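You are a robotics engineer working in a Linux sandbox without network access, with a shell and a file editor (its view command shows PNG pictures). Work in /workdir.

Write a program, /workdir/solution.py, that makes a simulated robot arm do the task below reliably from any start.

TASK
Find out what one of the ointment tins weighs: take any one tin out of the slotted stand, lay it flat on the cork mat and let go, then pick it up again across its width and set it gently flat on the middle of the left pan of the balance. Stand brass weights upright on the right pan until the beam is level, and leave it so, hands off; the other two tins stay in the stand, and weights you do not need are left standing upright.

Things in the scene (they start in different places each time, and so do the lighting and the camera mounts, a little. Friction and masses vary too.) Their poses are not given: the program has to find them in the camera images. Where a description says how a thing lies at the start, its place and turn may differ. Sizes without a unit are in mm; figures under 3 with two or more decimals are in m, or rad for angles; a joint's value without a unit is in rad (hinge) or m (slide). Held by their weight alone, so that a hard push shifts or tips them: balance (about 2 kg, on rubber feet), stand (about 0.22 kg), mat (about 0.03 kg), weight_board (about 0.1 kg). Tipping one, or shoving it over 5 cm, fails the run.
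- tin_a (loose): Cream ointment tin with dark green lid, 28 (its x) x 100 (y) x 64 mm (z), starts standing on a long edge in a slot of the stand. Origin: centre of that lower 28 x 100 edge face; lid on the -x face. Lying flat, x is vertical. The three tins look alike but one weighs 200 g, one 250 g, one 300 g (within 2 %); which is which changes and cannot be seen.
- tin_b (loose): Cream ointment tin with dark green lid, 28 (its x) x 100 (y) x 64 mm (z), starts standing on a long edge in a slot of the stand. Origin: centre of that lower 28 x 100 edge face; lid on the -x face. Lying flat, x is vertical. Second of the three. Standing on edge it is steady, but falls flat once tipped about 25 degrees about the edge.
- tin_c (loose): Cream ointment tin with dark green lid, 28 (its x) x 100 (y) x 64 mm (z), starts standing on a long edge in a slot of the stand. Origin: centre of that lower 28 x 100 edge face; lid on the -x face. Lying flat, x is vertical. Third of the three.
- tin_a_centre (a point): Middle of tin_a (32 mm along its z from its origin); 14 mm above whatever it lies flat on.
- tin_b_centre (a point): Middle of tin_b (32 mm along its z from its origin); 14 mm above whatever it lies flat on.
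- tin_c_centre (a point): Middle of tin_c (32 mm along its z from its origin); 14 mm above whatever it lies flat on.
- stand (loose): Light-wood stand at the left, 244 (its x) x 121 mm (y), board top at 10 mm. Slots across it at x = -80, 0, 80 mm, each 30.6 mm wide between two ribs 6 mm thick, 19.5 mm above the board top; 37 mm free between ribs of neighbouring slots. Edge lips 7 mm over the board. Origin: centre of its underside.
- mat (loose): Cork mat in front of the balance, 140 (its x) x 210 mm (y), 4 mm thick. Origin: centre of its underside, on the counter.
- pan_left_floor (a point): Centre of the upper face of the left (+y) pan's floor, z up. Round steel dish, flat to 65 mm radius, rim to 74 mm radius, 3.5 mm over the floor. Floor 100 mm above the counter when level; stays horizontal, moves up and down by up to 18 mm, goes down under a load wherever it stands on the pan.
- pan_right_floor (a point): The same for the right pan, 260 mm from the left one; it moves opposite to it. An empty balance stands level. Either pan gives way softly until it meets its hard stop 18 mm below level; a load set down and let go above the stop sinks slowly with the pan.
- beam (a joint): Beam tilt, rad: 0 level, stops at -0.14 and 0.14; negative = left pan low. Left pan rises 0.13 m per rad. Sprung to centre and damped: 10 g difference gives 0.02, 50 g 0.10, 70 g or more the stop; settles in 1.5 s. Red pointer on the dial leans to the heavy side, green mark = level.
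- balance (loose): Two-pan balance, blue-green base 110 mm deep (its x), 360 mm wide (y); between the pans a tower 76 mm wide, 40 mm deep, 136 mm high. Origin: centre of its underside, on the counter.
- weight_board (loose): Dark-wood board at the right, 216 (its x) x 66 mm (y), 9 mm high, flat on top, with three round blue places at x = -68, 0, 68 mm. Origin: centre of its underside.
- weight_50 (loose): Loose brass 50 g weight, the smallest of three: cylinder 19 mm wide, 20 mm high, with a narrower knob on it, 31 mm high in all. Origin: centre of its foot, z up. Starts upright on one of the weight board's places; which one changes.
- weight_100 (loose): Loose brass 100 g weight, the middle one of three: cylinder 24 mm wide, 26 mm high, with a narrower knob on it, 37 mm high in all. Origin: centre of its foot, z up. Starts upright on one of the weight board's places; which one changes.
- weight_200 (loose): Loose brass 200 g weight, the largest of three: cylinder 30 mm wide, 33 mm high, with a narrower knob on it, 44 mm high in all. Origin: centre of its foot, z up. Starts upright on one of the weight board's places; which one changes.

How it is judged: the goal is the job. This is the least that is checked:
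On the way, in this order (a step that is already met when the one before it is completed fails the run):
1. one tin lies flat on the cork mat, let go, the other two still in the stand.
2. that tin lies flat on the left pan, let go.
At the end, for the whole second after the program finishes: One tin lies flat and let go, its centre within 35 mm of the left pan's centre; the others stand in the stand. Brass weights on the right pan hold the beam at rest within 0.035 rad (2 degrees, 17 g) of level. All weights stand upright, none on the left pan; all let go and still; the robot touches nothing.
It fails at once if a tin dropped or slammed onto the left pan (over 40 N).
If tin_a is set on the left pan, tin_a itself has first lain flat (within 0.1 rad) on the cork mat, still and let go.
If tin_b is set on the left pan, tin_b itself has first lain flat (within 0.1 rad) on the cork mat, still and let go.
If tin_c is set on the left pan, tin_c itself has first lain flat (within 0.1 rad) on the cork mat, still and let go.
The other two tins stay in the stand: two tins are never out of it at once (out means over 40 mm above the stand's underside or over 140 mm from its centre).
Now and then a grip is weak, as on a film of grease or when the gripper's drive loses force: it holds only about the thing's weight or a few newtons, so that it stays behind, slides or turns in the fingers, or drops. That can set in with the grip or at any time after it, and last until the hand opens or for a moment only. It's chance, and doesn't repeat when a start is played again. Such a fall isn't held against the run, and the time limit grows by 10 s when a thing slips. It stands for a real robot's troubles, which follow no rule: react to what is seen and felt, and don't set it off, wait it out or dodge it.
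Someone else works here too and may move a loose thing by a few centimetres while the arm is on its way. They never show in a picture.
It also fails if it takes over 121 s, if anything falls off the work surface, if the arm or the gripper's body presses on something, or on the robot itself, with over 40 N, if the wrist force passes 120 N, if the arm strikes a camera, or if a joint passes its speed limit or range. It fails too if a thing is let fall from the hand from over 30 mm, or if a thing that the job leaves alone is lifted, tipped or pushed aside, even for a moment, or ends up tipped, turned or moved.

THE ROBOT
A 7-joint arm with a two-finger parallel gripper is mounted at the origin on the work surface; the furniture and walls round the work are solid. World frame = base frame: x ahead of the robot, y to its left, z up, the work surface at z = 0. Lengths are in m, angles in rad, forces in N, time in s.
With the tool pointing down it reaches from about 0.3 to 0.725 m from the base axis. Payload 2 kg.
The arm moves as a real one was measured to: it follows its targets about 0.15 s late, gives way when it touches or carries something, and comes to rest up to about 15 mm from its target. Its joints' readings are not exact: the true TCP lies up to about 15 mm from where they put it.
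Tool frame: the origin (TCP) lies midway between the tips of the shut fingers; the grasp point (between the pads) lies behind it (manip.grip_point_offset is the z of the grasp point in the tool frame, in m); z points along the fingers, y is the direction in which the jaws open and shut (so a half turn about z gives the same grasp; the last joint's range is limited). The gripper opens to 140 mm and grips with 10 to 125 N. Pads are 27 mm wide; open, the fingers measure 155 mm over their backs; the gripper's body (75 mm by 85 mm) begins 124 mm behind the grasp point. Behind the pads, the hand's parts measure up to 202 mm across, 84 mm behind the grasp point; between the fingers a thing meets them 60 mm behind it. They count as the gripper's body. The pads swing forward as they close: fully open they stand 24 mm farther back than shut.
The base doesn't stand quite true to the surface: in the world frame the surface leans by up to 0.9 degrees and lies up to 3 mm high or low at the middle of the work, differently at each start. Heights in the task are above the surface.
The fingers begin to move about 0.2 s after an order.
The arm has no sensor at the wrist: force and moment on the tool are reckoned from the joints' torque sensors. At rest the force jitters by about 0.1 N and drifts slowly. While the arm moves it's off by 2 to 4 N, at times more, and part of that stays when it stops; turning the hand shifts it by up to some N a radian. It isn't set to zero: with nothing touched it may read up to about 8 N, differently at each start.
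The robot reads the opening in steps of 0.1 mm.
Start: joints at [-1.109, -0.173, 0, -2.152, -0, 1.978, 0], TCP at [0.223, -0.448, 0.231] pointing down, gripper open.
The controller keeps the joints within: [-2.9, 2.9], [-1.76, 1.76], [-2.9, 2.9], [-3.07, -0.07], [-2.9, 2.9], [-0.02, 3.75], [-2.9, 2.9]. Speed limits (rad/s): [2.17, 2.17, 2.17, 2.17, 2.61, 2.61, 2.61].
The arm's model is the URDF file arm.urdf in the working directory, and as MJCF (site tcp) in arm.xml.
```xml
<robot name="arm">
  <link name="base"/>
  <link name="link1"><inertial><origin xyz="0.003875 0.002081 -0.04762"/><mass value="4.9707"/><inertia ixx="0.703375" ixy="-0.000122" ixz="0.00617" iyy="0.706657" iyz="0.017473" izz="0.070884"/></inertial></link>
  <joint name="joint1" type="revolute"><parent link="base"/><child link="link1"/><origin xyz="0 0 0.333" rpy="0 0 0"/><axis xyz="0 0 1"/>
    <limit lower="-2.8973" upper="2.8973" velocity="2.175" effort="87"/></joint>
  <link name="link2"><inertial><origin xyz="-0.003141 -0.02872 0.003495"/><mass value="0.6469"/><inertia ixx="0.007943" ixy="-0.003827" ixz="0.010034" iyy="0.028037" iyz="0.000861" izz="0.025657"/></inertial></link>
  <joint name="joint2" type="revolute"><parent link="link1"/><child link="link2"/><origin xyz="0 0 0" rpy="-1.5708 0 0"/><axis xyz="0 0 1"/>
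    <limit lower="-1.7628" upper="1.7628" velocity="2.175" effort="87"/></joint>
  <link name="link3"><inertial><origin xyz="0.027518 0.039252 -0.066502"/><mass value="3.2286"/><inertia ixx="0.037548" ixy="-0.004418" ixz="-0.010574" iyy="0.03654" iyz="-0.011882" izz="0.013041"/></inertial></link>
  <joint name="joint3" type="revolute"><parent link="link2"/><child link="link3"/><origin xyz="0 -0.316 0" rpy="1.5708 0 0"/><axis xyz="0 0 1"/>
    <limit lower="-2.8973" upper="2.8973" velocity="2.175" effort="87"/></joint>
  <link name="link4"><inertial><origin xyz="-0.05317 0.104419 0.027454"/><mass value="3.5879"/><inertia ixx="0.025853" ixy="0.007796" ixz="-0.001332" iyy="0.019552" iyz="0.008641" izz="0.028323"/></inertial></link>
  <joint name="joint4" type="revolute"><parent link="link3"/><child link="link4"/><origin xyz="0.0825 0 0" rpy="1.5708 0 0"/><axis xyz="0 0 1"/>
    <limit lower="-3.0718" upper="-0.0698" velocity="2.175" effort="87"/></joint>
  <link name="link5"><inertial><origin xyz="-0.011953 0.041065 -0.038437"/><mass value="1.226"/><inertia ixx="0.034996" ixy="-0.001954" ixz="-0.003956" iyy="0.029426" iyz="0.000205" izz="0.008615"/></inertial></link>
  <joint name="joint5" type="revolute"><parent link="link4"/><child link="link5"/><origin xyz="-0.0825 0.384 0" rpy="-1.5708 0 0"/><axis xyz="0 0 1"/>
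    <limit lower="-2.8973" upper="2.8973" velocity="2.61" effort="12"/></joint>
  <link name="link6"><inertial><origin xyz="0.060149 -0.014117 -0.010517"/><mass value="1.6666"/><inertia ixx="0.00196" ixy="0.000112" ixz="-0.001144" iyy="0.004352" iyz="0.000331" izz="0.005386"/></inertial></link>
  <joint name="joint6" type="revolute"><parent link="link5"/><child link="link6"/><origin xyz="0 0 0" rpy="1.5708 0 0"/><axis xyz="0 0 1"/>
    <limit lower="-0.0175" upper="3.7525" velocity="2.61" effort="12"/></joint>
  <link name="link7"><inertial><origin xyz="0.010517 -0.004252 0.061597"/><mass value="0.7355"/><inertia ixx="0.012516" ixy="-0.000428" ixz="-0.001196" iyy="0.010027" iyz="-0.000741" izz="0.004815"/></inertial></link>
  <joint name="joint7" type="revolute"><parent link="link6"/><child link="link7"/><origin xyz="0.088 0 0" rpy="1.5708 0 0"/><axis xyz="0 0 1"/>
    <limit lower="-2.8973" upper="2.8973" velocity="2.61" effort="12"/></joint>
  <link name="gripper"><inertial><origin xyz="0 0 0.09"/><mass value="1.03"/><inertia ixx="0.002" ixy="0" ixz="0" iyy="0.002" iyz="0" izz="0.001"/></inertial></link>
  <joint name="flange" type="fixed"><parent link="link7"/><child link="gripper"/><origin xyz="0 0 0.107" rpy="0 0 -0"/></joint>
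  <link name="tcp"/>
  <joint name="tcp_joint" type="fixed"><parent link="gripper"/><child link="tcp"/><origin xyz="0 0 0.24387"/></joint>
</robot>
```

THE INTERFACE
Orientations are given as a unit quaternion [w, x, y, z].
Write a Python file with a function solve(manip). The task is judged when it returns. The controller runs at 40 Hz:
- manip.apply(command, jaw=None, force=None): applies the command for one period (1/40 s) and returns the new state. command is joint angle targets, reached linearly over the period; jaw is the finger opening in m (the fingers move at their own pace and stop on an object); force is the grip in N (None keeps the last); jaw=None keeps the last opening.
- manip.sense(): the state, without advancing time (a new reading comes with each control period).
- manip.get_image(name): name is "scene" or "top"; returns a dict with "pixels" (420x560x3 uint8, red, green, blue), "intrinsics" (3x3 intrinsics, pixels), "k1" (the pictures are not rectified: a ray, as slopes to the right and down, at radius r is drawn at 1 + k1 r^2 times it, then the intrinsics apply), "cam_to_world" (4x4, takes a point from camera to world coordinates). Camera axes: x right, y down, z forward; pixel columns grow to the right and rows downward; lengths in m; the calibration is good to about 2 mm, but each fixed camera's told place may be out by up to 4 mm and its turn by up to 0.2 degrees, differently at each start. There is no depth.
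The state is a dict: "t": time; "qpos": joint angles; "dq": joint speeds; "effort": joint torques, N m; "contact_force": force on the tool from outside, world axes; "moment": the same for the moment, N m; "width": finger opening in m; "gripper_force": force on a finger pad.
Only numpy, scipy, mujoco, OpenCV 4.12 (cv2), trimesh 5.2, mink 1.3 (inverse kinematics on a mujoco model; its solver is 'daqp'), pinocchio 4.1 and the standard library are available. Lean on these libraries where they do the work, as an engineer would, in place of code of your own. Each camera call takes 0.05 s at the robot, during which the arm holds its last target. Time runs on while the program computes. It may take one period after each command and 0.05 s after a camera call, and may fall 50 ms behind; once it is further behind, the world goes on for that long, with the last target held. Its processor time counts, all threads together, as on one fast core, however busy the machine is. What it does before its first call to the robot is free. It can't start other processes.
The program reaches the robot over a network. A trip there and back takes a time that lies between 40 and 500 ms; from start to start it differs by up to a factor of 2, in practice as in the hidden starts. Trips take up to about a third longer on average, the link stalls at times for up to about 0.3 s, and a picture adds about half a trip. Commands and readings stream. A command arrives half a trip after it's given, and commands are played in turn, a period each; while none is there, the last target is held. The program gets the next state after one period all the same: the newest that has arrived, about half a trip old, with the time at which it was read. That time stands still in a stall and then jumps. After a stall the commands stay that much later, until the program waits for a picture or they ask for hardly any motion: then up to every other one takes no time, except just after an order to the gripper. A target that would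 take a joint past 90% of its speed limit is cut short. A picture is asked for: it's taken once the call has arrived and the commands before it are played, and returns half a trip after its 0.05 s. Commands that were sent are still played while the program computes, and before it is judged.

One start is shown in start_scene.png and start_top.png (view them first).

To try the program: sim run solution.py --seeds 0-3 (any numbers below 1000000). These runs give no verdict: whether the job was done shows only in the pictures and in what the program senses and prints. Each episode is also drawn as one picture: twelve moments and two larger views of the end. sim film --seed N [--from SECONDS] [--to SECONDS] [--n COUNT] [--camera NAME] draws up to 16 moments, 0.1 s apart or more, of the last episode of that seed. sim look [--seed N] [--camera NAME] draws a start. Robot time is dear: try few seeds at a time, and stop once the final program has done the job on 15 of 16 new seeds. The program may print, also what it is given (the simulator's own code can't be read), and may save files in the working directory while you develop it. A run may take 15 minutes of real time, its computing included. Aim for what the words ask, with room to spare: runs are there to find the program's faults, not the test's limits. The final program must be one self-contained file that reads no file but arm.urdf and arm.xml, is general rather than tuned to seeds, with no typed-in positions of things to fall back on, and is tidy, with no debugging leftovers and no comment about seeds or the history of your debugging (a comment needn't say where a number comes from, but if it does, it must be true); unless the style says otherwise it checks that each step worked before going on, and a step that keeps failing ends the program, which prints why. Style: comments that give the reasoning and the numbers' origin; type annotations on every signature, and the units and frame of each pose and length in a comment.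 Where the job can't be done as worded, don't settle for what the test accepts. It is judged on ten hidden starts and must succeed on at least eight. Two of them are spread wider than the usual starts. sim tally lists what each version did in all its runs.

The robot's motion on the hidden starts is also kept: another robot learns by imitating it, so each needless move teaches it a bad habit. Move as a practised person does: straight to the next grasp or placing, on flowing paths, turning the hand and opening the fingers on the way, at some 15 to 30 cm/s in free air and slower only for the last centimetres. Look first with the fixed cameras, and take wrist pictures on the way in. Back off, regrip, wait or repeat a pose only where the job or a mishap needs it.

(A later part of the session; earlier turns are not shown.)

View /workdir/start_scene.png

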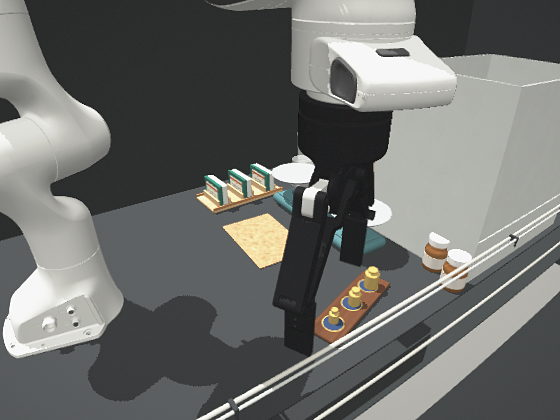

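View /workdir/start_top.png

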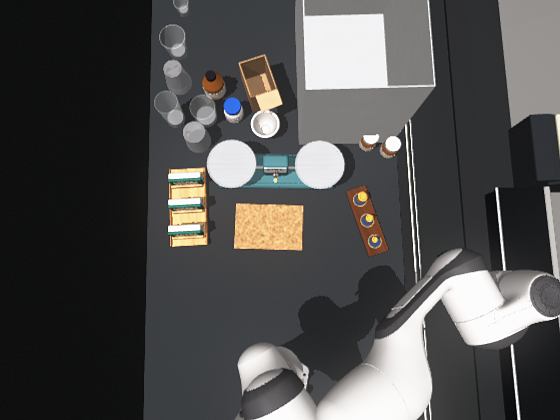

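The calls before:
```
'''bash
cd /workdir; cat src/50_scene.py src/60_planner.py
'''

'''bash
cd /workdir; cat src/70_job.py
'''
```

```text
# ======================================================================================
# The scene: where everything is believed to be
# ======================================================================================

# Fit scores. A right fit scores about 0.55 to 0.95; a wrong one seldom over 0.5.
FAINTLY_SEEN = 0.3  # enough for what is sure to be there
SEEN = 0.4  # enough for a thing where it was expected
CLEARLY_SEEN = 0.55  # enough to believe that it is elsewhere
WELL_SEEN = 0.7  # no need to look for a better fit
IN_VIEW = 0.3  # share of a thing's outline that must be unhidden to judge it
MOVE_REACH = 0.06  # m; how far from its last place a moved thing is looked for
WORK_REACH = 0.42  # m from the middle of the arm's reach within which the work lies
LEVEL_SPREAD = np.diag([0.02, 0.02, 0.2]) ** 2  # loose prior on x, y (m) and yaw (rad)


def slid(frame: Array, values: Array) -> Array:
    """The pose (table frame) slid by x, y (m) and turned about the vertical by yaw (rad)."""
    return nudged(frame, np.r_[values[:2], 0, 0, 0, values[2]])


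def pan_offset(pan: str, beam: float) -> Array:
    """Pose of a pan's floor in the balance's frame (m) at a beam tilt (rad)."""
    arm = PANS[pan] * PAN_ARM
    return pose((0, arm * np.cos(beam), PAN_LEVEL + arm * np.sin(beam)))


def balance_shape(beam: float) -> Shape:
    """The whole balance in its own frame at a beam tilt (rad)."""
    return join(SHAPES["balance"], *(SHAPES[pan].at(pan_offset(pan, beam)) for pan in PANS))


def lowest(shape: Shape) -> float:
    """Least z (m) of a shape."""
    return min(shape.corners(index)[:, 2].min() for index in range(len(shape.frames)))


def highest(shape: Shape) -> float:
    """Greatest z (m) of a shape."""
    return max(shape.corners(index)[:, 2].max() for index in range(len(shape.frames)))


def resting_poses(name: str) -> list[Array]:
    """The ways a tin or weight can rest on the level z = 0, as poses at the origin (m)."""
    if name in WEIGHTS:
        ways = [(np.eye(3), 1), (turn(90 * DEG * Y), 24)]
    else:
        ways = [(turn(90 * DEG * Y), 12), (turn(-90 * DEG * Y), 12), (np.eye(3), 24),
                (turn(90 * DEG * X), 24)]
    return [pose(-lowest(BODIES[name].at(pose(rotation=way))) * Z, turn(15 * DEG * k * Z) @ way)
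            for way, yaws in ways for k in range(yaws)]


class Scene:
    """Poses of all things in the table frame (m): the base frame, set true to the table."""

    def __init__(self, arm: Arm, top_view: View) -> None:
        self.arm, self.top_view = arm, top_view
        self.covariance = np.diag(CALIBRATION_SPREAD ** 2)  # of arm.calibration
        self.poses: dict[str, Array] = {}  # a thing in the hand is not listed
        self.beam = 0.0  # rad
        self.robot = hand_shape(0.0)  # the robot at the last pictures, table frame

    # ---- what is where

    def solids(self, *left_out: str | None, shapes: dict[str, Shape] = SHAPES) -> Shape:
        """All things but the ones named, in the table frame."""
        return join(*(shapes[name].at(frame) for name, frame in self.poses.items()
                      if name not in left_out))

    def has_room(self, name: str, frame: Array) -> bool:
        """Whether a tin or weight can be at a pose (m, table frame) without being more
        than 5 mm inside another tin or weight, or the balance."""
        points = np.vstack([BODIES[name].at(frame).skin(0.015), frame[:3, 3]])
        others = self.solids(name, "mat", "board", "stand", *PANS, shapes=BODIES)
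        return bool(others.distance(points).min() > -0.005)

    def screens(self, *left_out: str) -> Shape:
        """What may hide the named things from a camera."""
        if set(self.poses) <= set(left_out):
            return self.robot
        return join(self.robot, self.solids(*left_out))

    def covers(self, support: str, points: Array) -> bool:
        """Whether a point, or all of several (m, table frame), is over or under a support."""
        frame, (half_x, half_y, _) = self.poses[support], SUPPORTS[support]
        x, y, _ = np.abs((points - frame[:3, 3]) @ frame[:3, :3]).T
        inside = np.hypot(x, y) < half_x if support in PANS else (x < half_x) & (y < half_y)
        return bool(inside.all())

    def top(self, support: str | None) -> float:
        """Height (m) of a support's top over the table; None is the table."""
        return 0.0 if support is None else self.poses[support][2, 3] + SUPPORTS[support][2]

    def support_below(self, point: Array) -> str | None:
        """The highest support under a point (m, table frame); None for the bare table."""
        return next((support for support in SUPPORTS if support in self.poses
                     and self.covers(support, point) and self.top(support) < point[2] + 0.015),
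                    None)

    def support_of(self, name: str) -> str | None:
        """What a tin or weight rests on."""
        return self.support_below(self.poses[name][:3, 3])

    def riders(self, support: str) -> list[str]:
        """The tins and weights that rest on a support."""
        return [name for name in (*TINS, *WEIGHTS)
                if name in self.poses and self.support_of(name) == support]

    def put(self, name: str, frame: Array) -> None:
        """Notes a thing's new pose (m, table frame); what rests on it goes along."""
        if name in SUPPORTS and name in self.poses:
            change = frame @ np.linalg.inv(self.poses[name])
            for rider in self.riders(name):
                self.poses[rider] = change @ self.poses[rider]
        self.poses[name] = frame

    def put_balance(self, frame: Array, beam: float) -> None:
        """Notes the balance's pose (m, table frame) and its beam's tilt (rad)."""
        self.beam = beam
        self.put("balance", frame)
        for pan in PANS:
            self.put(pan, frame @ pan_offset(pan, beam))

    def put_down(self, name: str, frame: Array) -> None:
        """Notes a thing let go at a pose (m, table frame): it settles on what is below it,
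        in the nearest way of resting."""
        axis = frame[:3, np.abs(frame[2, :3]).argmax()]
        level = Rotation.align_vectors(np.sign(axis[2]) * Z, axis)[0].as_matrix()
        frame = pose(frame[:3, 3], level @ frame[:3, :3])
        floor = self.top(self.support_below(frame[:3, 3] + 0.02 * Z))  # a pan may be pressed
        self.poses[name] = shifted(frame, (floor - lowest(BODIES[name].at(frame))) * Z)

    # ---- calibration

    def calibrate(self, views: Sequence[View], model: Model, spread: Array,
                  others: Shape | None, search: int) -> None:
        """Kalman step on the calibration from a model whose further values have the prior
        covariance spread. A poor or far-fetched fit (chi-square over 30) is passed over."""
        count = len(self.covariance)
        start = np.r_[self.arm.calibration, np.zeros(len(spread))]
        result = fit(views, model, start, block_diag(self.covariance, spread), others, search)
        change = (result.values - start)[:count]
        if result.score < FAINTLY_SEEN or change @ np.linalg.solve(self.covariance, change) > 30:
            return
        # The things stay where the top camera has them, though it is now placed otherwise.
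        before = self.top_view.camera(self.arm.calibration)
        after = self.top_view.camera(result.values[:count])
        for name, frame in self.poses.items():
            pixel = self.top_view.project(before, frame[None, :3, 3])
            self.poses[name] = pose(self.top_view.on_level(after, pixel, frame[2, 3])[0],
                                    frame[:3, :3])
        self.arm.calibration = result.values[:count]
        self.covariance = result.covariance[:count, :count]

    def sight_hand(self, views: Sequence[View], held: Shape | None = None,
                   search: int = 7) -> None:
        """Compares the hand in the pictures with the joints' readings. held is what the
        hand holds, in the tool frame."""
        arm, count = self.arm, len(self.covariance)
        joints, hand = arm.state["qpos"], hand_shape(arm.state["width"])
        self.place_robot()
        others = [self.solids(), arm.kinematics.links(joints)]
        others += [] if held is None else [held.at(arm.tool(joints))]

        def model(values: Array) -> tuple[Array, Shape]:
            tool = shifted(arm.tool(joints, values[:count]), values[count:])
            return values[:count], hand.at(tool)

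        # Fixed joint offsets were found to explain the hand's place to within about 1 mm.
        self.calibrate(views, model, np.eye(3) * (0.7 * MM) ** 2, join(*others), search)
        self.place_robot()

    def place_robot(self) -> None:
        """Notes what the robot hides just now, with a margin for errors."""
        joints = self.arm.state["qpos"]
        hand = hand_shape(self.arm.state["width"]).at(self.arm.tool(joints))
        self.robot = join(hand.grown(2 * MM), self.arm.kinematics.links(joints))

    def align_cameras(self, views: Sequence[View], name: str) -> None:
        """Makes the two cameras agree about a thing whose height over the table is known."""
        count, frame = len(self.covariance), self.poses[name]

        def model(values: Array) -> tuple[Array, Shape]:
            return values[:count], SHAPES[name].at(slid(frame, values[count:]))

        self.calibrate(views, model, LEVEL_SPREAD, self.screens(name), 7)

    # ---- finding things

    def proposals(self, view: View, shape: Shape, frames: Iterable[Array], reach: float,
                  others: Shape | None, count: int) -> list[Array]:
        """The count likeliest poses (m, table frame) for a shape, from sliding each of the
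        given poses level by up to reach (m)."""
        camera, found = view.camera(self.arm.calibration), []
        for frame in frames:
            placed = shape.at(frame)
            rim = outline(view, camera, placed, others)
            if rim.share < IN_VIEW:
                continue
            middle = rim.points(placed).mean(axis=0)
            pixel = view.project(camera, middle[None])[0]
            scale = view.intrinsics[0, 0] / np.linalg.norm(middle - camera[:3, 3])
            span = min(int(reach * scale) + 1, SEARCH_LIMIT)
            for score, shift in slide(view, rim, span, 1.2, count):
                offset = view.on_level(camera, pixel + shift, middle[2])[0] - middle
                if np.linalg.norm(offset) < 1.5 * reach:
                    found.append((score, shifted(frame, offset)))
        return [frame for _, frame in sorted(found, key=lambda item: -item[0])[:count]]

    def settle(self, views: Sequence[View], shape: Shape, frame: Array,
               others: Shape | None) -> tuple[Fit, Array]:
        """Fine fit of a shape's level place and yaw from a pose near it (m, table frame)."""
        calibration = self.arm.calibration
        result = fit(views, lambda values: (calibration, shape.at(slid(frame, values))),
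                     np.zeros(3), LEVEL_SPREAD, others)
        return result, slid(frame, result.values)

    def best_pose(self, views: Sequence[View], name: str, shape: Shape, frames: Iterable[Array],
                  others: Shape) -> tuple[Fit, Array]:
        """The best fitting of several poses (m, table frame). A fit to the whole outline
        is worth a little more than one to a part of it."""
        best, best_merit = (Fit(np.zeros(3), LEVEL_SPREAD, 0.0), np.eye(4)), 0.0
        for frame in frames:
            result, frame = self.settle(views, shape, frame, others)
            merit = result.score * (0.7 + 0.3 * result.coverage) * (result.share >= IN_VIEW)
            if merit > best_merit and (name in FURNITURE or self.has_room(name, frame)):
                best, best_merit = (result, frame), merit
        return best

    def seatings(self, view: View, name: str, frame: Array) -> list[Array]:
        """One picture gives only a line of sight to a tin or weight seen at a pose (m, table
        frame). Gives the poses along that line at which it would rest on something."""
        camera = view.camera(self.arm.calibration)
        pixel = view.project(camera, frame[None, :3, 3])
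        above = frame[2, 3] - lowest(BODIES[name].at(frame))
        points = {support: view.on_level(camera, pixel, above + self.top(support))[0]
                  for support in (None, *SUPPORTS)}
        return [pose(point, frame[:3, :3]) for support, point in points.items()
                if self.support_below(point) == support]

    def track(self, views: Sequence[View], name: str, reach: float = MOVE_REACH,
              least_score: float = SEEN) -> bool:
        """Looks for a thing within reach (m) of its last place, resting the same way up,
        and tells whether it was seen."""
        if name == "balance":
            return self.track_balance(views)
        last, shape, group = self.poses[name], SHAPES[name], [name]
        if name == "stand":  # its tins are the clearer part of it
            group += self.riders(name)
            shape = self.solids(*(set(self.poses) - set(group))).at(np.linalg.inv(last))
        others = self.screens(*group)
        result, frame = self.best_pose(views, name, shape, [last], others)
        if result.score < WELL_SEEN:
            yaws = [0] if name in WEIGHTS and last[2, 2] > 0.9 else [0, -10, 10, -20, 20]
            turned = [slid(last, yaw * DEG * Z) for yaw in yaws]
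            frames = self.proposals(views[0], shape, turned, reach, others, 2)
            elsewhere = self.best_pose(views, name, shape, frames, others)
            if elsewhere[0].score > max(result.score + 0.1, CLEARLY_SEEN):
                result, frame = elsewhere
        if name not in FURNITURE and result.score >= least_score and (
                self.support_below(frame[:3, 3]) != self.support_of(name)):
            result, frame = self.best_pose(views, name, shape,
                                           self.seatings(views[0], name, frame), others)
        if result.score >= least_score:
            self.put(name, frame)
        return result.score >= least_score

    def track_balance(self, views: Sequence[View]) -> bool:
        """Finds the balance again and reads the beam's tilt from the pans' heights."""
        calibration, others = self.arm.calibration, self.screens("balance", *PANS)

        def attempt(frame: Array, beam: float) -> tuple[float, Array, float]:
            def model(values: Array) -> tuple[Array, Shape]:
                return calibration, balance_shape(beam + values[3]).at(slid(frame, values))

            result = fit(views, model, np.zeros(4), block_diag(LEVEL_SPREAD, 0.05 ** 2), others)
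            return result.score, slid(frame, result.values), beam + result.values[3]

        last, beams = self.poses["balance"], (-0.12, 0.0, 0.12)
        tried = [attempt(last, self.beam)]
        if tried[0][0] < WELL_SEEN:
            tried += [attempt(last, beam) for beam in beams]
        if max(score for score, _, _ in tried) < CLEARLY_SEEN:
< truncated lines 284-411 >
...OM_COST = 6.0  # m of detour that a metre of lacking clearance is worth
FINGER_ROOM, RELEASE_ROOM = 0.015, 0.010  # m between each pad and the thing, coming and going
TIP_ROOM = 0.007  # m between the fingertips and what the thing stands on
PAD_HALF = 0.0135  # m
# To turn a thing by a quarter, the hand takes it leaning 30 degrees one way and puts it
# down leaning 60 degrees the other way. At the greatest tilt its body clears the table by 4 cm.
TURN_TILT, GREATEST_TILT = 30 * DEG, 66 * DEG
EASY_RADIUS = 0.47  # m from the base axis, where the elbow has room even with a leaning hand
YAW_COST = 0.03  # m of detour that a radian of turning the hand is worth


@dataclass
class Option:
    """A grasp or a place to choose from."""
    cost: float  # m of detour that its drawbacks are worth
    aim: Array  # m, rad; table frame
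    opening: float  # m between the pads on coming and going
    width: float  # m across the thing
    slant: Array  # the way in and out: change of aim for each metre of height


def heading(yaw: float) -> Array:
    """Level unit vector at a yaw (rad)."""
    return np.array([np.cos(yaw), np.sin(yaw), 0.0])


def bearing(vector: Array) -> float:
    """Yaw (rad) of a vector."""
    return float(np.arctan2(vector[1], vector[0]))


def is_at_rest_right(name: str, frame: Array) -> bool:
    """Whether a weight at this pose (table frame) stands upright, or a tin lies flat."""
    return bool((frame[2, 2] if name in WEIGHTS else abs(frame[2, 0])) > np.cos(0.1))


def grasps(cost: float, tips: Array, yaw: float, tilt: float, width: float,
           along_fingers: bool) -> list[Option]:
    """Grasps that close to width (m) with the fingertips at a point (m, table frame): one
    opened well, and one barely, for tight places. Of the equal yaws (rad) they take the one
    that keeps the last joint nearest its middle. They come in along the fingers, or plumb."""
    yaw = bearing(tips) + (yaw - bearing(tips) + np.pi) % (2 * np.pi) - np.pi
    aim = np.append(tips, (yaw, tilt))
    fingers = np.append(tool_pose(aim)[:3, 2], (0, 0))
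    slant = fingers / fingers[2] if along_fingers else UP
    return [Option(cost + extra, aim + setback(width) * fingers, width + 2 * gap, width, slant)
            for extra, gap in ((0.0, FINGER_ROOM), (0.12, FINGER_ROOM / 2))]


def plain_grasps(cost: float, foot: Array, yaws: Iterable[float], width: float) -> list[Option]:
    """Grasps from above of a thing that rests on the point foot (m, table frame). Leaning
    the hand gets it under a pan's rim; the tips are then held a little higher."""
    options = []
    for yaw, tilt in itertools.product(yaws, np.array([0, -15, 15, -30, 30, -45, 45]) * DEG):
        dip = (PAD_HALF - 0.005) * abs(np.sin(tilt))
        tips = foot + (TIP_ROOM + dip) * Z + 0.004 * np.tan(tilt) * heading(yaw)
        options += grasps(cost + 0.4 * abs(tilt), tips, yaw, tilt, width, True)
    return options


def tin_grasps(frame: Array) -> list[Option]:
    """Grasps of a tin at a pose (m, table frame)."""
    centre, up = frame[:3, 3], np.abs(frame[2, :3]).argmax()

    def yaws(axis: int) -> list[float]:
        return [bearing(frame[:3, axis]) + side * np.pi / 2 for side in (-1, 1)]

    if up == 0:  # flat: across its width, or by its ends if it fell where that is blocked
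        foot = centre - TIN_HALF[0] * Z
        return (plain_grasps(0.0, foot, yaws(2), 2 * TIN_HALF[2])
                + plain_grasps(0.5, foot, yaws(1), 2 * TIN_HALF[1]))
    # Standing: by its two narrow upright faces, so that no finger gets under it when it is
    # turned. The pads cover its centre and stop 4 mm short of the face that comes down.
    across, options = 3 - up, []
    for yaw, side, tilt in itertools.product(yaws(across), (-1, 1), (TURN_TILT, 45 * DEG)):
        forward = side * heading(yaw)
        tips = centre - 0.005 * Z + (TIN_HALF[0] - 0.004 - PAD_HALF * np.cos(tilt)) * forward
        lid_down = forward @ frame[:3, 0] < 0
        options += grasps(0.05 * lid_down + 0.2 * (tilt - TURN_TILT), tips, yaw, side * tilt,
                          2 * TIN_HALF[across], False)
    return options


def weight_grasps(name: str, frame: Array) -> list[Option]:
    """Grasps of a weight at a pose (m, table frame)."""
    foot, axis, diameter = frame[:3, 3], frame[:3, 2], WEIGHTS[name][1] * MM
    if axis[2] > 0.7:
        return plain_grasps(0.0, foot, np.arange(24) * 15 * DEG, diameter)
    # Fallen over: the fingers point towards its foot, which a quarter turn brings down.
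    # Where that is blocked, it is first carried off as it lies.
    under = foot + WEIGHTS[name][2] * MM / 2 * axis - (diameter / 2 + 0.003) * Z
    options = plain_grasps(0.5, under, (bearing(axis), bearing(-axis)), diameter)
    for side, tilt in itertools.product((-1, 1), (TURN_TILT, 24 * DEG, 45 * DEG)):
        tips = foot + PAD_HALF * np.cos(tilt) * axis
        tips[2] += max(-0.003, PAD_HALF * np.sin(tilt) + 0.003 - diameter / 2)
        options += grasps(0.2 * abs(tilt - TURN_TILT), tips, bearing(-side * axis), side * tilt,
                          diameter, True)
    return options


def squared(grip: Array, name: str) -> Array:
    """A thing's pose in the tool frame (m) once the pads have centred and aligned it."""
    rotation = grip[:3, :3]
    if name in WEIGHTS:
        now, wanted = rotation[:, 2], rotation[:, 2] * (1, 0, 1)
    else:
        now = rotation[:, np.abs(rotation[1]).argmax()]
        wanted = np.sign(now[1]) * Y
    return pose(grip[:3, 3] * (1, 0, 1),
                Rotation.align_vectors(wanted, now)[0].as_matrix() @ rotation)


def righting_tilt(name: str, grip: Array) -> float:
    """The hand's tilt (rad) at which a thing held at grip (tool frame) is upright or flat."""
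    ups = [grip[:3, 2]] if name in WEIGHTS else [grip[:3, 0], -grip[:3, 0]]
    return min((float(np.arctan2(up[0], -up[2])) for up in ups), key=abs)


def arch(start: Array, first: Array, second: Array, goal: Array) -> Array:
    """Aims (m, rad; table frame) from start to goal that round the corners first and second."""
    run = (second - first) * min(0.5, 0.15 / (np.linalg.norm((second - first)[:3]) + 1e-6))
    share = np.linspace(0, 1, 30)[:, None]

    def corner(a: Array, b: Array, c: Array) -> Array:
        return (1 - share) ** 2 * a + 2 * share * (1 - share) * b + share ** 2 * c

    way = np.vstack([corner(start, first, first + run), np.linspace(first + run, second - run, 30),
                     corner(second - run, second, goal)])
    # A long straight way would pass so near the base that the elbow folds: bow it outwards.
    chord = goal[:2] - start[:2]
    done = np.clip((way[:, :2] - start[:2]) @ chord / (chord @ chord + 1e-9), 0, 1)
    middle = (start[:2] + goal[:2]) / 2
    radii = [np.linalg.norm(point[:2]) for point in (start, goal, middle)]
    bow = max(0.0, min(EASY_RADIUS, (radii[0] + radii[1]) / 2) - radii[2])
    way[:, :2] += (4 * done * (1 - done))[:, None] * bow * middle / radii[2]
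    return way


def body_points(opening: float, held: Shape | None) -> Array:
    """Points (m, tool frame) all over the hand at an opening (m), and over what it holds.
    They lie closer together than the thinnest obstacle, a pan, is thick."""
    hand = hand_shape(opening)
    return (hand if held is None else join(hand, held)).skin(0.012)


class Planner:
    """Chooses aims and paths that keep the hand clear of everything in the scene."""

    def __init__(self, arm: Arm, scene: Scene) -> None:
        self.arm, self.scene = arm, scene

    def room_gauge(self, *left_out: str | None) -> Callable[[Array, Array], float]:
        """A function that gives the clearance (m) of points (m, tool frame) at an aim."""
        things = self.scene.solids("mat", "board", *left_out, shapes=BODIES)  # those are floor

        def room(points: Array, aim: Array) -> float:
            placed = carry(tool_pose(aim), points)
            low = placed[placed[:, 2] < 0.19]  # no loose thing comes near that height
            return min(FIXTURES.distance(placed).min(), things.distance(low).min(initial=1.0))

        return room

    def choose(self, options: Sequence[Option], held: Shape | None, wanted: float,
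               *left_out: str | None) -> Option | None:
        """The reachable option of least cost, counting the hand's turn and any lack of the
        wanted clearance (m) from the things not left out. held is in the tool frame."""
        room, yaw = self.room_gauge(*left_out), self.arm.aim()[3]
        points = {opening: body_points(opening, held)
                  for opening in {option.opening for option in options}}
        heights = (0.0, 0.025, 0.05, 0.08)  # m along the way in
        queue = [(option.cost + YAW_COST * abs(option.aim[3] - yaw), index, 0, wanted)
                 for index, option in enumerate(options)]
        heapq.heapify(queue)
        while queue:  # each further test is only made on whatever is best so far
            cost, index, tested, gap = heapq.heappop(queue)
            option = options[index]
            if tested < len(heights):
                aim = raised(option.aim, heights[tested], option.slant)
                now = min(gap, room(points[option.opening], aim))
                if now > LEAST_ROOM:
                    heapq.heappush(queue, (cost + ROOM_COST * (gap - now), index, tested + 1, now))
            elif self.arm.can_reach(option.aim):
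                return replace(option, cost=cost)
        return None

    def plan_grasp(self, name: str, wanted: float) -> Option | None:
        """The best grasp of a tin or weight where it is now, for a wanted clearance (m)."""
        frame, support = self.scene.poses[name], self.scene.support_of(name)
        options = weight_grasps(name, frame) if name in WEIGHTS else tin_grasps(frame)
        return self.choose(options, None, wanted, name, None if support == "balance" else support)

    def spots(self, support: str, yaw: float) -> list[tuple[float, Array]]:
        """Cost (m) and place (m, support's frame) of each spot for setting down on a
        support with the hand at a yaw (rad)."""
        if support == "left pan":
            return [(0.0, np.zeros(3))]
        if support == "board":
            return [(0.0, x * X) for x in PLACES]
        if support == "mat":
            return [(0.5 * np.hypot(x, y), np.array([x, y, 0]))
                    for x in (0, -0.008) for y in (0, -0.02, 0.02, -0.04, 0.04)]
        # Two weights stand in a row across the jaw line, so that the hand need not turn for
        # the second. The first takes the harder, farther spot. A ring of spots is in reserve.
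        row = 0.026 * heading(yaw - bearing(self.scene.poses[support][:3, 0]))
        row *= np.sign(row[0] + 1e-9)
        is_first = not self.scene.riders(support)
        return [(0.0, row - 0.01 * X), (0.08 * is_first, -row - 0.01 * X),
                *((0.1, 0.04 * heading(k * 30 * DEG)) for k in range(12))]

    def plan_place(self, name: str, grip: Array, tilt: float, support: str,
                   wanted: float) -> Option | None:
        """The best aim of that tilt (rad) at which a thing held at grip (m, tool frame)
        just meets a support, for a wanted clearance (m)."""
        held, width, now = BODIES[name].at(grip), self.arm.state["width"], self.arm.aim()
        depth = lowest(join(held, hand_shape(width)).at(tool_pose(np.r_[0, 0, 0, 0, tilt])))
        top = shifted(self.scene.poses[support], SUPPORTS[support][2] * Z)
        here, options = (tool_pose(now) @ grip)[:2, 3], []
        for yaw in now[3] + np.arange(-10, 11) * 15 * DEG:
            frame = tool_pose(np.r_[0, 0, 0, yaw, tilt]) @ grip
            corners = carry(frame, BOX_POINTS * (TIN_HALF + 0.004))
            for cost, spot in self.spots(support, yaw):
                place = carry(top, spot)
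                offset = place - (frame[0, 3], frame[1, 3], depth)
                if support != "mat" or name in WEIGHTS or self.scene.covers(
                        "mat", corners + offset):
                    # Once the hand is over a spot, changing to another is a real detour.
                    detour = np.linalg.norm(place[:2] - here) * (2 if wanted <= CLOSE_ROOM else 0.2)
                    options.append(Option(cost + detour, np.append(offset, (yaw, tilt)),
                                          width + 2 * RELEASE_ROOM, width, UP))
        return self.choose(options, held, wanted, support)

    def plan_way(self, goal: Array, opening: float, held: Shape | None, rise: Array,
                 sink: Array) -> Array:
        """Aims to goal (m, rad; table frame): straight off by the change of aim rise, over
        the best arch, and straight in from goal + sink. The fingers go to opening (m) on
        the way; held is in the tool frame."""
        start, room = self.arm.aim(), self.room_gauge()
        early, late = (body_points(width, held) for width in (self.arm.state["width"], opening))
        first, last = start + rise, goal + sink
        slants = [step / step[2] if step[2] else UP for step in (rise, sink)]
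        at_first, at_last = room(early, first), room(late, last)
        least = min(LEAST_ROOM, at_first - MM, at_last - MM)
        # What is under a pan's rim must first step aside, away from that pan.
        away = min((first[:2] - self.scene.poses[pan][:2, 3] for pan in PANS), key=np.linalg.norm)
        aside = np.r_[away / np.linalg.norm(away), 0.25, 0, 0]
        best_cost, best_way = np.inf, None
        for step, extra in itertools.product((0, 0.025, 0.06), np.arange(0, 0.25, 0.025)):
            cost = extra + 4 * step
            if cost >= best_cost:
                continue
            level, free = min(first[2], last[2]) + extra, first + step * aside
            way = np.vstack([first, arch(
                free, raised(free, max(0.04 * (rise[2] > 0), level - free[2]), slants[0]),
                raised(last, max(0.015, level - last[2]), slants[1]), last)])
            covered = np.r_[0, np.cumsum(np.linalg.norm(np.diff(way, axis=0) * AIM_SCALE, axis=1))]
            marks = np.arange(0.005, max(covered[-1], 0.01), 0.02)
            probes = np.array([np.interp(marks, covered, column) for column in way.T]).T
            # The berth that is wanted widens from what there is at the two ends.
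            wanted = np.minimum(at_first + 0.1 * marks, at_last + 0.1 * (covered[-1] - marks))
            lack = 0.0
            for aim, mark, berth in zip(probes, marks, np.minimum(wanted, WIDE_ROOM)):
                gap = room(early if mark < min(0.08, covered[-1] / 2) else late, aim)
                lack = max(lack, berth - gap)
                if gap < least or cost + ROOM_COST * lack >= best_cost:
                    break
            else:
                best_cost, best_way = cost + ROOM_COST * lack, way
        if best_way is None:
            raise Failure("there is no clear way for the hand")
        return np.vstack([start, best_way, goal])
```

```text
# ======================================================================================
# The job
# ======================================================================================

GRIP_FORCE = {"tin": 50.0, "weight": 30.0}  # N; over ten times what they weigh
WIDTH_TOLERANCE = 0.0024  # m; under half the least step between the weights' diameters
PAD_GIVE = 0.04 * MM  # m a newton by which the opening reads less than the thing gripped
HOVER = 0.035  # m above a thing or a place at which the last look is taken
# A pan gives way by 18 mm, so a load is let go this far (m) into that soft stroke; on a
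# hard support the arm's own give takes up the smaller press.
PAN_PRESS, HARD_PRESS = 0.009, 0.001
BEAM_SETTLING = 1.5  # s
LEVEL = 0.025  # rad; the task allows 0.035, and the masses' 2 % make up to 0.012
TRIES = 5  # mishaps with one thing before giving up
# Where the hand waits while both cameras search: radius and height (m), bearing (rad).
LOOKOUT_RADIUS, LOOKOUT_HEIGHT, LOOKOUT_BEARING = 0.34, 0.30, 52 * DEG


class Job:
    """Weighs one tin. Each move is chosen from what the cameras last showed, and the look
    before each grasp and each placing also checks the move before it."""

    def __init__(self, manip: Any) -> None:
        self.arm = Arm(manip)
        top, side = View("top", manip.get_image("top")), View("scene", manip.get_image("scene"))
        self.scene = Scene(self.arm, top)
        self.scene.survey(top, side)
        self.planner = Planner(self.arm, self.scene)
        self.tin = self.choose_tin()
        self.has_lain = False  # whether the tin was seen lying flat and free on the mat
        self.mass = TIN_MASSES[-1]  # g; the heaviest until the beam says otherwise
        self.beam_error = 0.0  # rad that the cameras read too much
        self.busy_with = self.tin  # the thing that a mishap would be about
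        self.last_placed: str | None = None
        self.held: Shape | None = None  # what the hand holds, tool frame
        self.grip = np.eye(4)  # pose of that thing, m, tool frame
        self.rise = 0 * UP  # change of aim (m) with which the next move must set off
        self.let_go_at = 0.0  # s

    def choose_tin(self) -> str:
        """The tin that is easiest to take; of equally easy ones the nearer."""
        options = {name: self.planner.plan_grasp(name, FAIR_ROOM) for name in TINS}
        costs = {name: option.cost + 0.2 * option.aim[0]
                 for name, option in options.items() if option is not None}
        if not costs:
            raise Failure("no tin can be reached")
        return min(costs, key=costs.get)

    # ---- the plan

    def run(self) -> int:
        """Does the job and gives the tin's mass (g)."""
        mishaps: Counter[str] = Counter()
        for _ in range(12):
            try:
                mass = self.next_step()
                if mass:
                    return mass
            except Mishap as mishap:
                name = self.busy_with
                print(f"{name}: {mishap}")
                mishaps[name] += 1
                if mishaps[name] >= TRIES:
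                    raise Failure(f"{TRIES} tries with the {name} failed") from mishap
                self.find_again(name)
        raise Failure("the beam does not come level")

    def next_step(self) -> int | None:
        """Makes the one move that is due; gives the tin's mass (g) once none is."""
        scene, heaviest = self.scene, max(WEIGHTS, key=lambda name: WEIGHTS[name][0])
        if not self.tin_is_on_pan():
            self.move_tin()
            return None
        if scene.support_of(heaviest) != "right pan":  # no tin is lighter than this weight
            self.move_weight(heaviest, "right pan")
            return None
        tilt = self.watch_beam()
        mass = self.mass = min(TIN_MASSES, key=lambda grams: self.misfit(grams, tilt))
        wanted = [heaviest] + [name for name, (grams, _, _) in WEIGHTS.items()
                               if grams == mass - WEIGHTS[heaviest][0]]
        for name in sorted(WEIGHTS, key=lambda name: name in wanted):  # take off, then add
            support = scene.support_of(name)
            misplaced = support != "right pan" if name in wanted else support in PANS
            if misplaced or not is_at_rest_right(name, scene.poses[name]):
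                self.move_weight(name, "right pan" if name in wanted else "board")
                return None
        return mass if self.tin_is_on_pan() and abs(tilt) < LEVEL else None

    def misfit(self, tin_mass: int, tilt: float) -> float:
        """How far (rad) a tilt of the beam is from any that a tin of that mass (g), give or
        take 2 %, would cause."""
        least, most = sorted(self.tilt_for(tin_mass * share) for share in (0.98, 1.02))
        return max(least - tilt, tilt - most, 0.0)

    def tilt_for(self, tin_mass: float) -> float:
        """The beam's tilt (rad) under what is on the pans now, for a tin of that mass (g)."""
        excess = sum(-side * (WEIGHTS[name][0] if name in WEIGHTS else tin_mass)
                     for pan, side in PANS.items() for name in self.scene.riders(pan))
        return float(np.clip(excess * BEAM_PER_GRAM, -BEAM_STOP, BEAM_STOP))

    def tin_is_on_pan(self) -> bool:
        """Whether the tin lies flat near the left pan's middle (the task allows 35 mm)."""
        frame = self.scene.poses[self.tin]
        return (self.has_lain and is_at_rest_right(self.tin, frame)
                and flat_distance(frame, self.scene.poses["left pan"]) < 0.025)

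    def move_tin(self) -> None:
        """Takes the tin to the mat; to the left pan once it has lain there, gripped across."""
        frame = self.pick(self.tin)
        is_flat = is_at_rest_right(self.tin, frame)
        self.has_lain |= is_flat and self.scene.covers("mat", carry(frame, BOX_POINTS * TIN_HALF))
        is_across = self.arm.state["width"] < TIN_HALF[1] + TIN_HALF[2]
        self.place(self.tin, "left pan" if self.has_lain and is_flat and is_across else "mat")

    def move_weight(self, name: str, support: str) -> None:
        """Stands a weight on a support."""
        self.pick(name)
        self.place(name, support)

    def watch_beam(self) -> float:
        """Lifts the hand clear, checks that all is as it was left, and gives the beam's
        tilt (rad)."""
        arm, scene = self.arm, self.scene
        if self.rise.any():
            self.go(raised(arm.aim(), 0.075), arm.opening, straight=True)
        arm.hold(self.let_go_at + BEAM_SETTLING - arm.state["t"])
        views = arm.look("scene")
        scene.place_robot()
        if "balance" not in self.review(views):
            self.busy_with = "balance"
            raise Mishap("it is not to be seen")
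        for name in (self.tin, *WEIGHTS):
            self.check(views, name)
        return scene.beam - self.beam_error

    def review(self, views: Sequence[View]) -> list[str]:
        """Finds the furniture again, as someone may have moved it; names what was seen."""
        return [name for name in FURNITURE if self.scene.track(views, name)]

    def check(self, views: Sequence[View], name: str) -> None:
        """Finds a tin or weight again near its last place, unless it is hidden."""
        if not self.scene.track(views, name) and not self.scene.is_hidden(views, name):
            self.busy_with = name
            raise Mishap("it is not where it was expected")

    def note_beam_error(self) -> None:
        """A beam that is sure to be at its stop shows the error of the last reading."""
        error = self.scene.beam + BEAM_STOP
        if self.tilt_for(min(TIN_MASSES)) == -BEAM_STOP and abs(error) < 0.02:
            self.beam_error = error

    # ---- moves

    def go(self, goal: Array, opening: float | None = None, sink: Array = 0 * UP,
           straight: bool = False) -> None:
        """Moves to goal (m, rad; table frame), straight and gently from goal + sink on,
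        sending the fingers to opening (m) once they are clear of what they leave."""
        arm = self.arm
        width = arm.state["width"] if opening is None else opening
        way = (np.array([arm.aim(), goal]) if straight
               else self.planner.plan_way(goal, width, self.held, self.rise, sink))
        is_leaving, self.rise = self.rise.any(), 0 * UP
        arm.follow(timed(way, is_leaving, sink.any()), opening, 0.05 * is_leaving)

    def grasp_of(self, name: str, wanted: float) -> Option:
        """The best grasp of a thing for a wanted clearance (m)."""
        option = self.planner.plan_grasp(name, wanted)
        if option is None:
            raise Failure(f"the hand cannot get at the {name}")
        return option

    def pick(self, name: str) -> Array:
        """Grips a thing, and gives the pose (m, table frame) in which it was found."""
        arm, scene = self.arm, self.scene
        self.busy_with = name
        option = self.grasp_of(name, FAIR_ROOM)
        # The last look is from just above it, as someone may have moved it meanwhile.
        height = highest(BODIES[name].at(scene.poses[name]))
        self.go(raised(option.aim, height + HOVER - option.aim[2], option.slant), option.opening)
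        views = arm.look("scene")
        scene.sight_hand(views)
        self.review(views)
        for other in dict.fromkeys((self.last_placed or name, name)):
            self.check(views, other)
        option = self.grasp_of(name, CLOSE_ROOM)
        arm.order_fingers(option.opening)
        arm.await_opening(option.opening - 0.004)
        self.go(option.aim, option.opening, (height - option.aim[2] + 0.004) * option.slant)
        width = self.close_fingers(option, GRIP_FORCE["weight" if name in WEIGHTS else "tin"])
        # Out of a slot the tin must clear the 19.5 mm ribs; a pan follows its load up.
        self.rise = option.slant * (0.025 if scene.support_of(name) in ("stand", *PANS) else 0.008)
        if abs(width - option.width) > WIDTH_TOLERANCE:
            self.open_fingers(width, option.opening)
            self.correct_weight_names(name, width)
            raise Mishap(f"the fingers closed to {width / MM:.0f} mm")
        frame = scene.poses[name]
        self.grip = squared(np.linalg.inv(arm.tool(arm.state["qpos"])) @ frame, name)
        arm.least_width = 0.4 * width  # a weight that slides down is still held by its knob
        arm.load = 9.81e-3 * (WEIGHTS[name][0] if name in WEIGHTS else np.mean(TIN_MASSES))
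        return frame

    def close_fingers(self, option: Option, force: float) -> float:
        """Grips with force (N) and gives the width (m) of what is between the pads. A grip
        that feels slack is opened and taken again, twice at most."""
        arm = self.arm
        for tries_left in (2, 1, 0):
            arm.order_fingers(0.0, force)
            width = arm.await_grip(option.opening)
            felt = arm.state["gripper_force"]
            if felt > 0.3 * force or width < 0.5 * option.width or not tries_left:
                break
            self.open_fingers(width, option.opening)
            arm.await_opening(option.opening - 0.002)
        return width + PAD_GIVE * felt

    def correct_weight_names(self, name: str, width: float) -> None:
        """Swaps two weights' names if the one gripped has the other's diameter (m)."""
        poses = self.scene.poses
        for other, (_, diameter, _) in WEIGHTS.items():
            if name in WEIGHTS and abs(width - diameter * MM) < 0.001:
                poses[name], poses[other] = poses[other], poses[name]

    def place(self, name: str, support: str) -> None:
        """Sets the held thing down on a support and lets go."""
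        arm, scene = self.arm, self.scene
        origin, width = scene.poses.pop(name), arm.state["width"]
        try:
            for tries_left in (2, 1, 0):
                try:
                    self.set_down(name, support)
                    break
                except Mishap as mishap:
                    if arm.has_lost_grip():
                        self.guess_landing(name, origin)
                        raise
                    if not tries_left:
                        raise Failure(f"the {name} cannot be set down: {mishap}") from mishap
                    self.rise = 0.02 * UP
        finally:
            self.held, arm.load, arm.least_width = None, 0.0, 0.0
        self.open_fingers(arm.state["width"], width + 2 * RELEASE_ROOM)
        self.rise, self.last_placed = 0.015 * UP, name
        scene.put_down(name, arm.tool(arm.joints) @ self.grip)
        scene.put_balance(scene.poses["balance"], self.tilt_for(self.mass))

    def guess_landing(self, name: str, origin: Array) -> None:
        """Notes the likeliest place of a thing that has slipped out: where it was taken
        from (m, table frame) if the hand had hardly left, else below the hand."""
        frame = self.arm.tool(self.arm.state["qpos"]) @ self.grip
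        if flat_distance(frame, origin) < 0.08:
            self.scene.poses[name] = origin
        else:
            self.scene.put_down(name, frame)

    def place_for(self, name: str, support: str, wanted: float) -> tuple[Array, str]:
        """Aim (m, rad; table frame) and support for setting the held thing down, for a
        wanted clearance (m)."""
        tilt = righting_tilt(name, self.grip)
        if name in WEIGHTS and abs(tilt) > GREATEST_TILT + 20 * DEG:
            # It has turned too far in the fingers to stand: lay it down, to be taken anew.
            tilt, support = tilt - np.sign(tilt) * 90 * DEG, "mat"
        tilt = float(np.clip(tilt, -GREATEST_TILT, GREATEST_TILT))
        # If a leaning hand finds no room, the thing goes to the mat for a plainer grasp.
        for choice in [support] + ["mat"] * (abs(tilt) > 10 * DEG):
            option = self.planner.plan_place(name, self.grip, tilt, choice, wanted)
            if option is not None:
                return option.aim, choice
        raise Failure(f"there is no room to set the {name} down")

    def set_down(self, name: str, support: str) -> None:
        """Brings the held thing onto a support."""
        arm, scene = self.arm, self.scene
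        self.held = BODIES[name].at(self.grip)
        aim, support = self.place_for(name, support, WIDE_ROOM if support == "mat" else FAIR_ROOM)
        self.go(raised(aim, HOVER))
        # A hand that leans far hides its load from the side; an upright one, from above.
        views = arm.look("top" if abs(aim[4]) > 45 * DEG else "scene")
        if arm.has_lost_grip():
            raise Mishap("it slipped out of the fingers")
        scene.sight_hand(views, self.held)
        self.grip = scene.track_held(views, name, self.grip)
        self.held = BODIES[name].at(self.grip)
        scene.robot = join(scene.robot, self.held.at(arm.tool(arm.state["qpos"])))
        owner = "balance" if support in PANS else support
        if owner not in self.review(views) and not scene.is_hidden(views, support):
            raise Mishap(f"the {support} is not to be seen")
        if support == "right pan":
            self.note_beam_error()
        aim, support = self.place_for(name, support, CLOSE_ROOM)
        press = HARD_PRESS
        if support in PANS:
            stroke = scene.top(support) - (PAN_LEVEL - PAN_ARM * BEAM_STOP)
            press = float(np.clip(stroke, HARD_PRESS, PAN_PRESS))
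        self.go(raised(aim, -press), sink=(press + 0.012) * UP)

    def open_fingers(self, width: float, opening: float) -> None:
        """Opens from width to opening (m) and waits until the pads are well clear."""
        self.arm.order_fingers(min(opening, 0.14))
        self.arm.await_opening(width + 0.006)
        self.let_go_at = self.arm.state["t"]

    def find_again(self, name: str) -> None:
        """Finds a thing after a mishap: first from here, then with the arm out of the way."""
        arm, scene = self.arm, self.scene
        if name not in FURNITURE:
            below = highest(BODIES[name].at(scene.poses[name])) + 0.025 - arm.aim()[2]
            if below > 0.005:  # the fingers would hide it, or even press on it
                self.go(raised(arm.aim(), below, self.rise / self.rise[2] if self.rise[2] else UP),
                        straight=True)
            views = arm.look("scene")
            scene.place_robot()
            self.review(views)
            if scene.track(views, name, 0.03, CLEARLY_SEEN):
                return
        # The lookout on the right is nearer to the weights; the one on the left hides nothing.
        for side in (-1 if name in WEIGHTS else 1, 1, -1):
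            yaw = side * LOOKOUT_BEARING
            lookout = np.r_[LOOKOUT_RADIUS * heading(yaw) + LOOKOUT_HEIGHT * Z, yaw / 2, 0]
            if np.linalg.norm(lookout - arm.aim()) > 0.05:
                self.go(lookout, 0.07)
            views = arm.look("top", "scene")
            scene.place_robot()
            self.review(views)
            lost = [other for other in (self.tin, *WEIGHTS) if other == name
                    or not (scene.track(views, other) or scene.is_hidden(views, other))]
            lost = [other for other in lost if not scene.find_anywhere(*views, other)]
            if not lost:
                return
            name = lost[0]
        raise Failure(f"the {name} is nowhere to be seen")


def solve(manip: Any) -> None:
    """Weighs a tin and leaves the balance level, or prints why that could not be done."""
    cv2.setNumThreads(1)
    try:
        print(f"The tin weighs {Job(manip).run()} g.")
    except (Failure, Mishap) as reason:
        print(f"Stopped: {reason}.")
```

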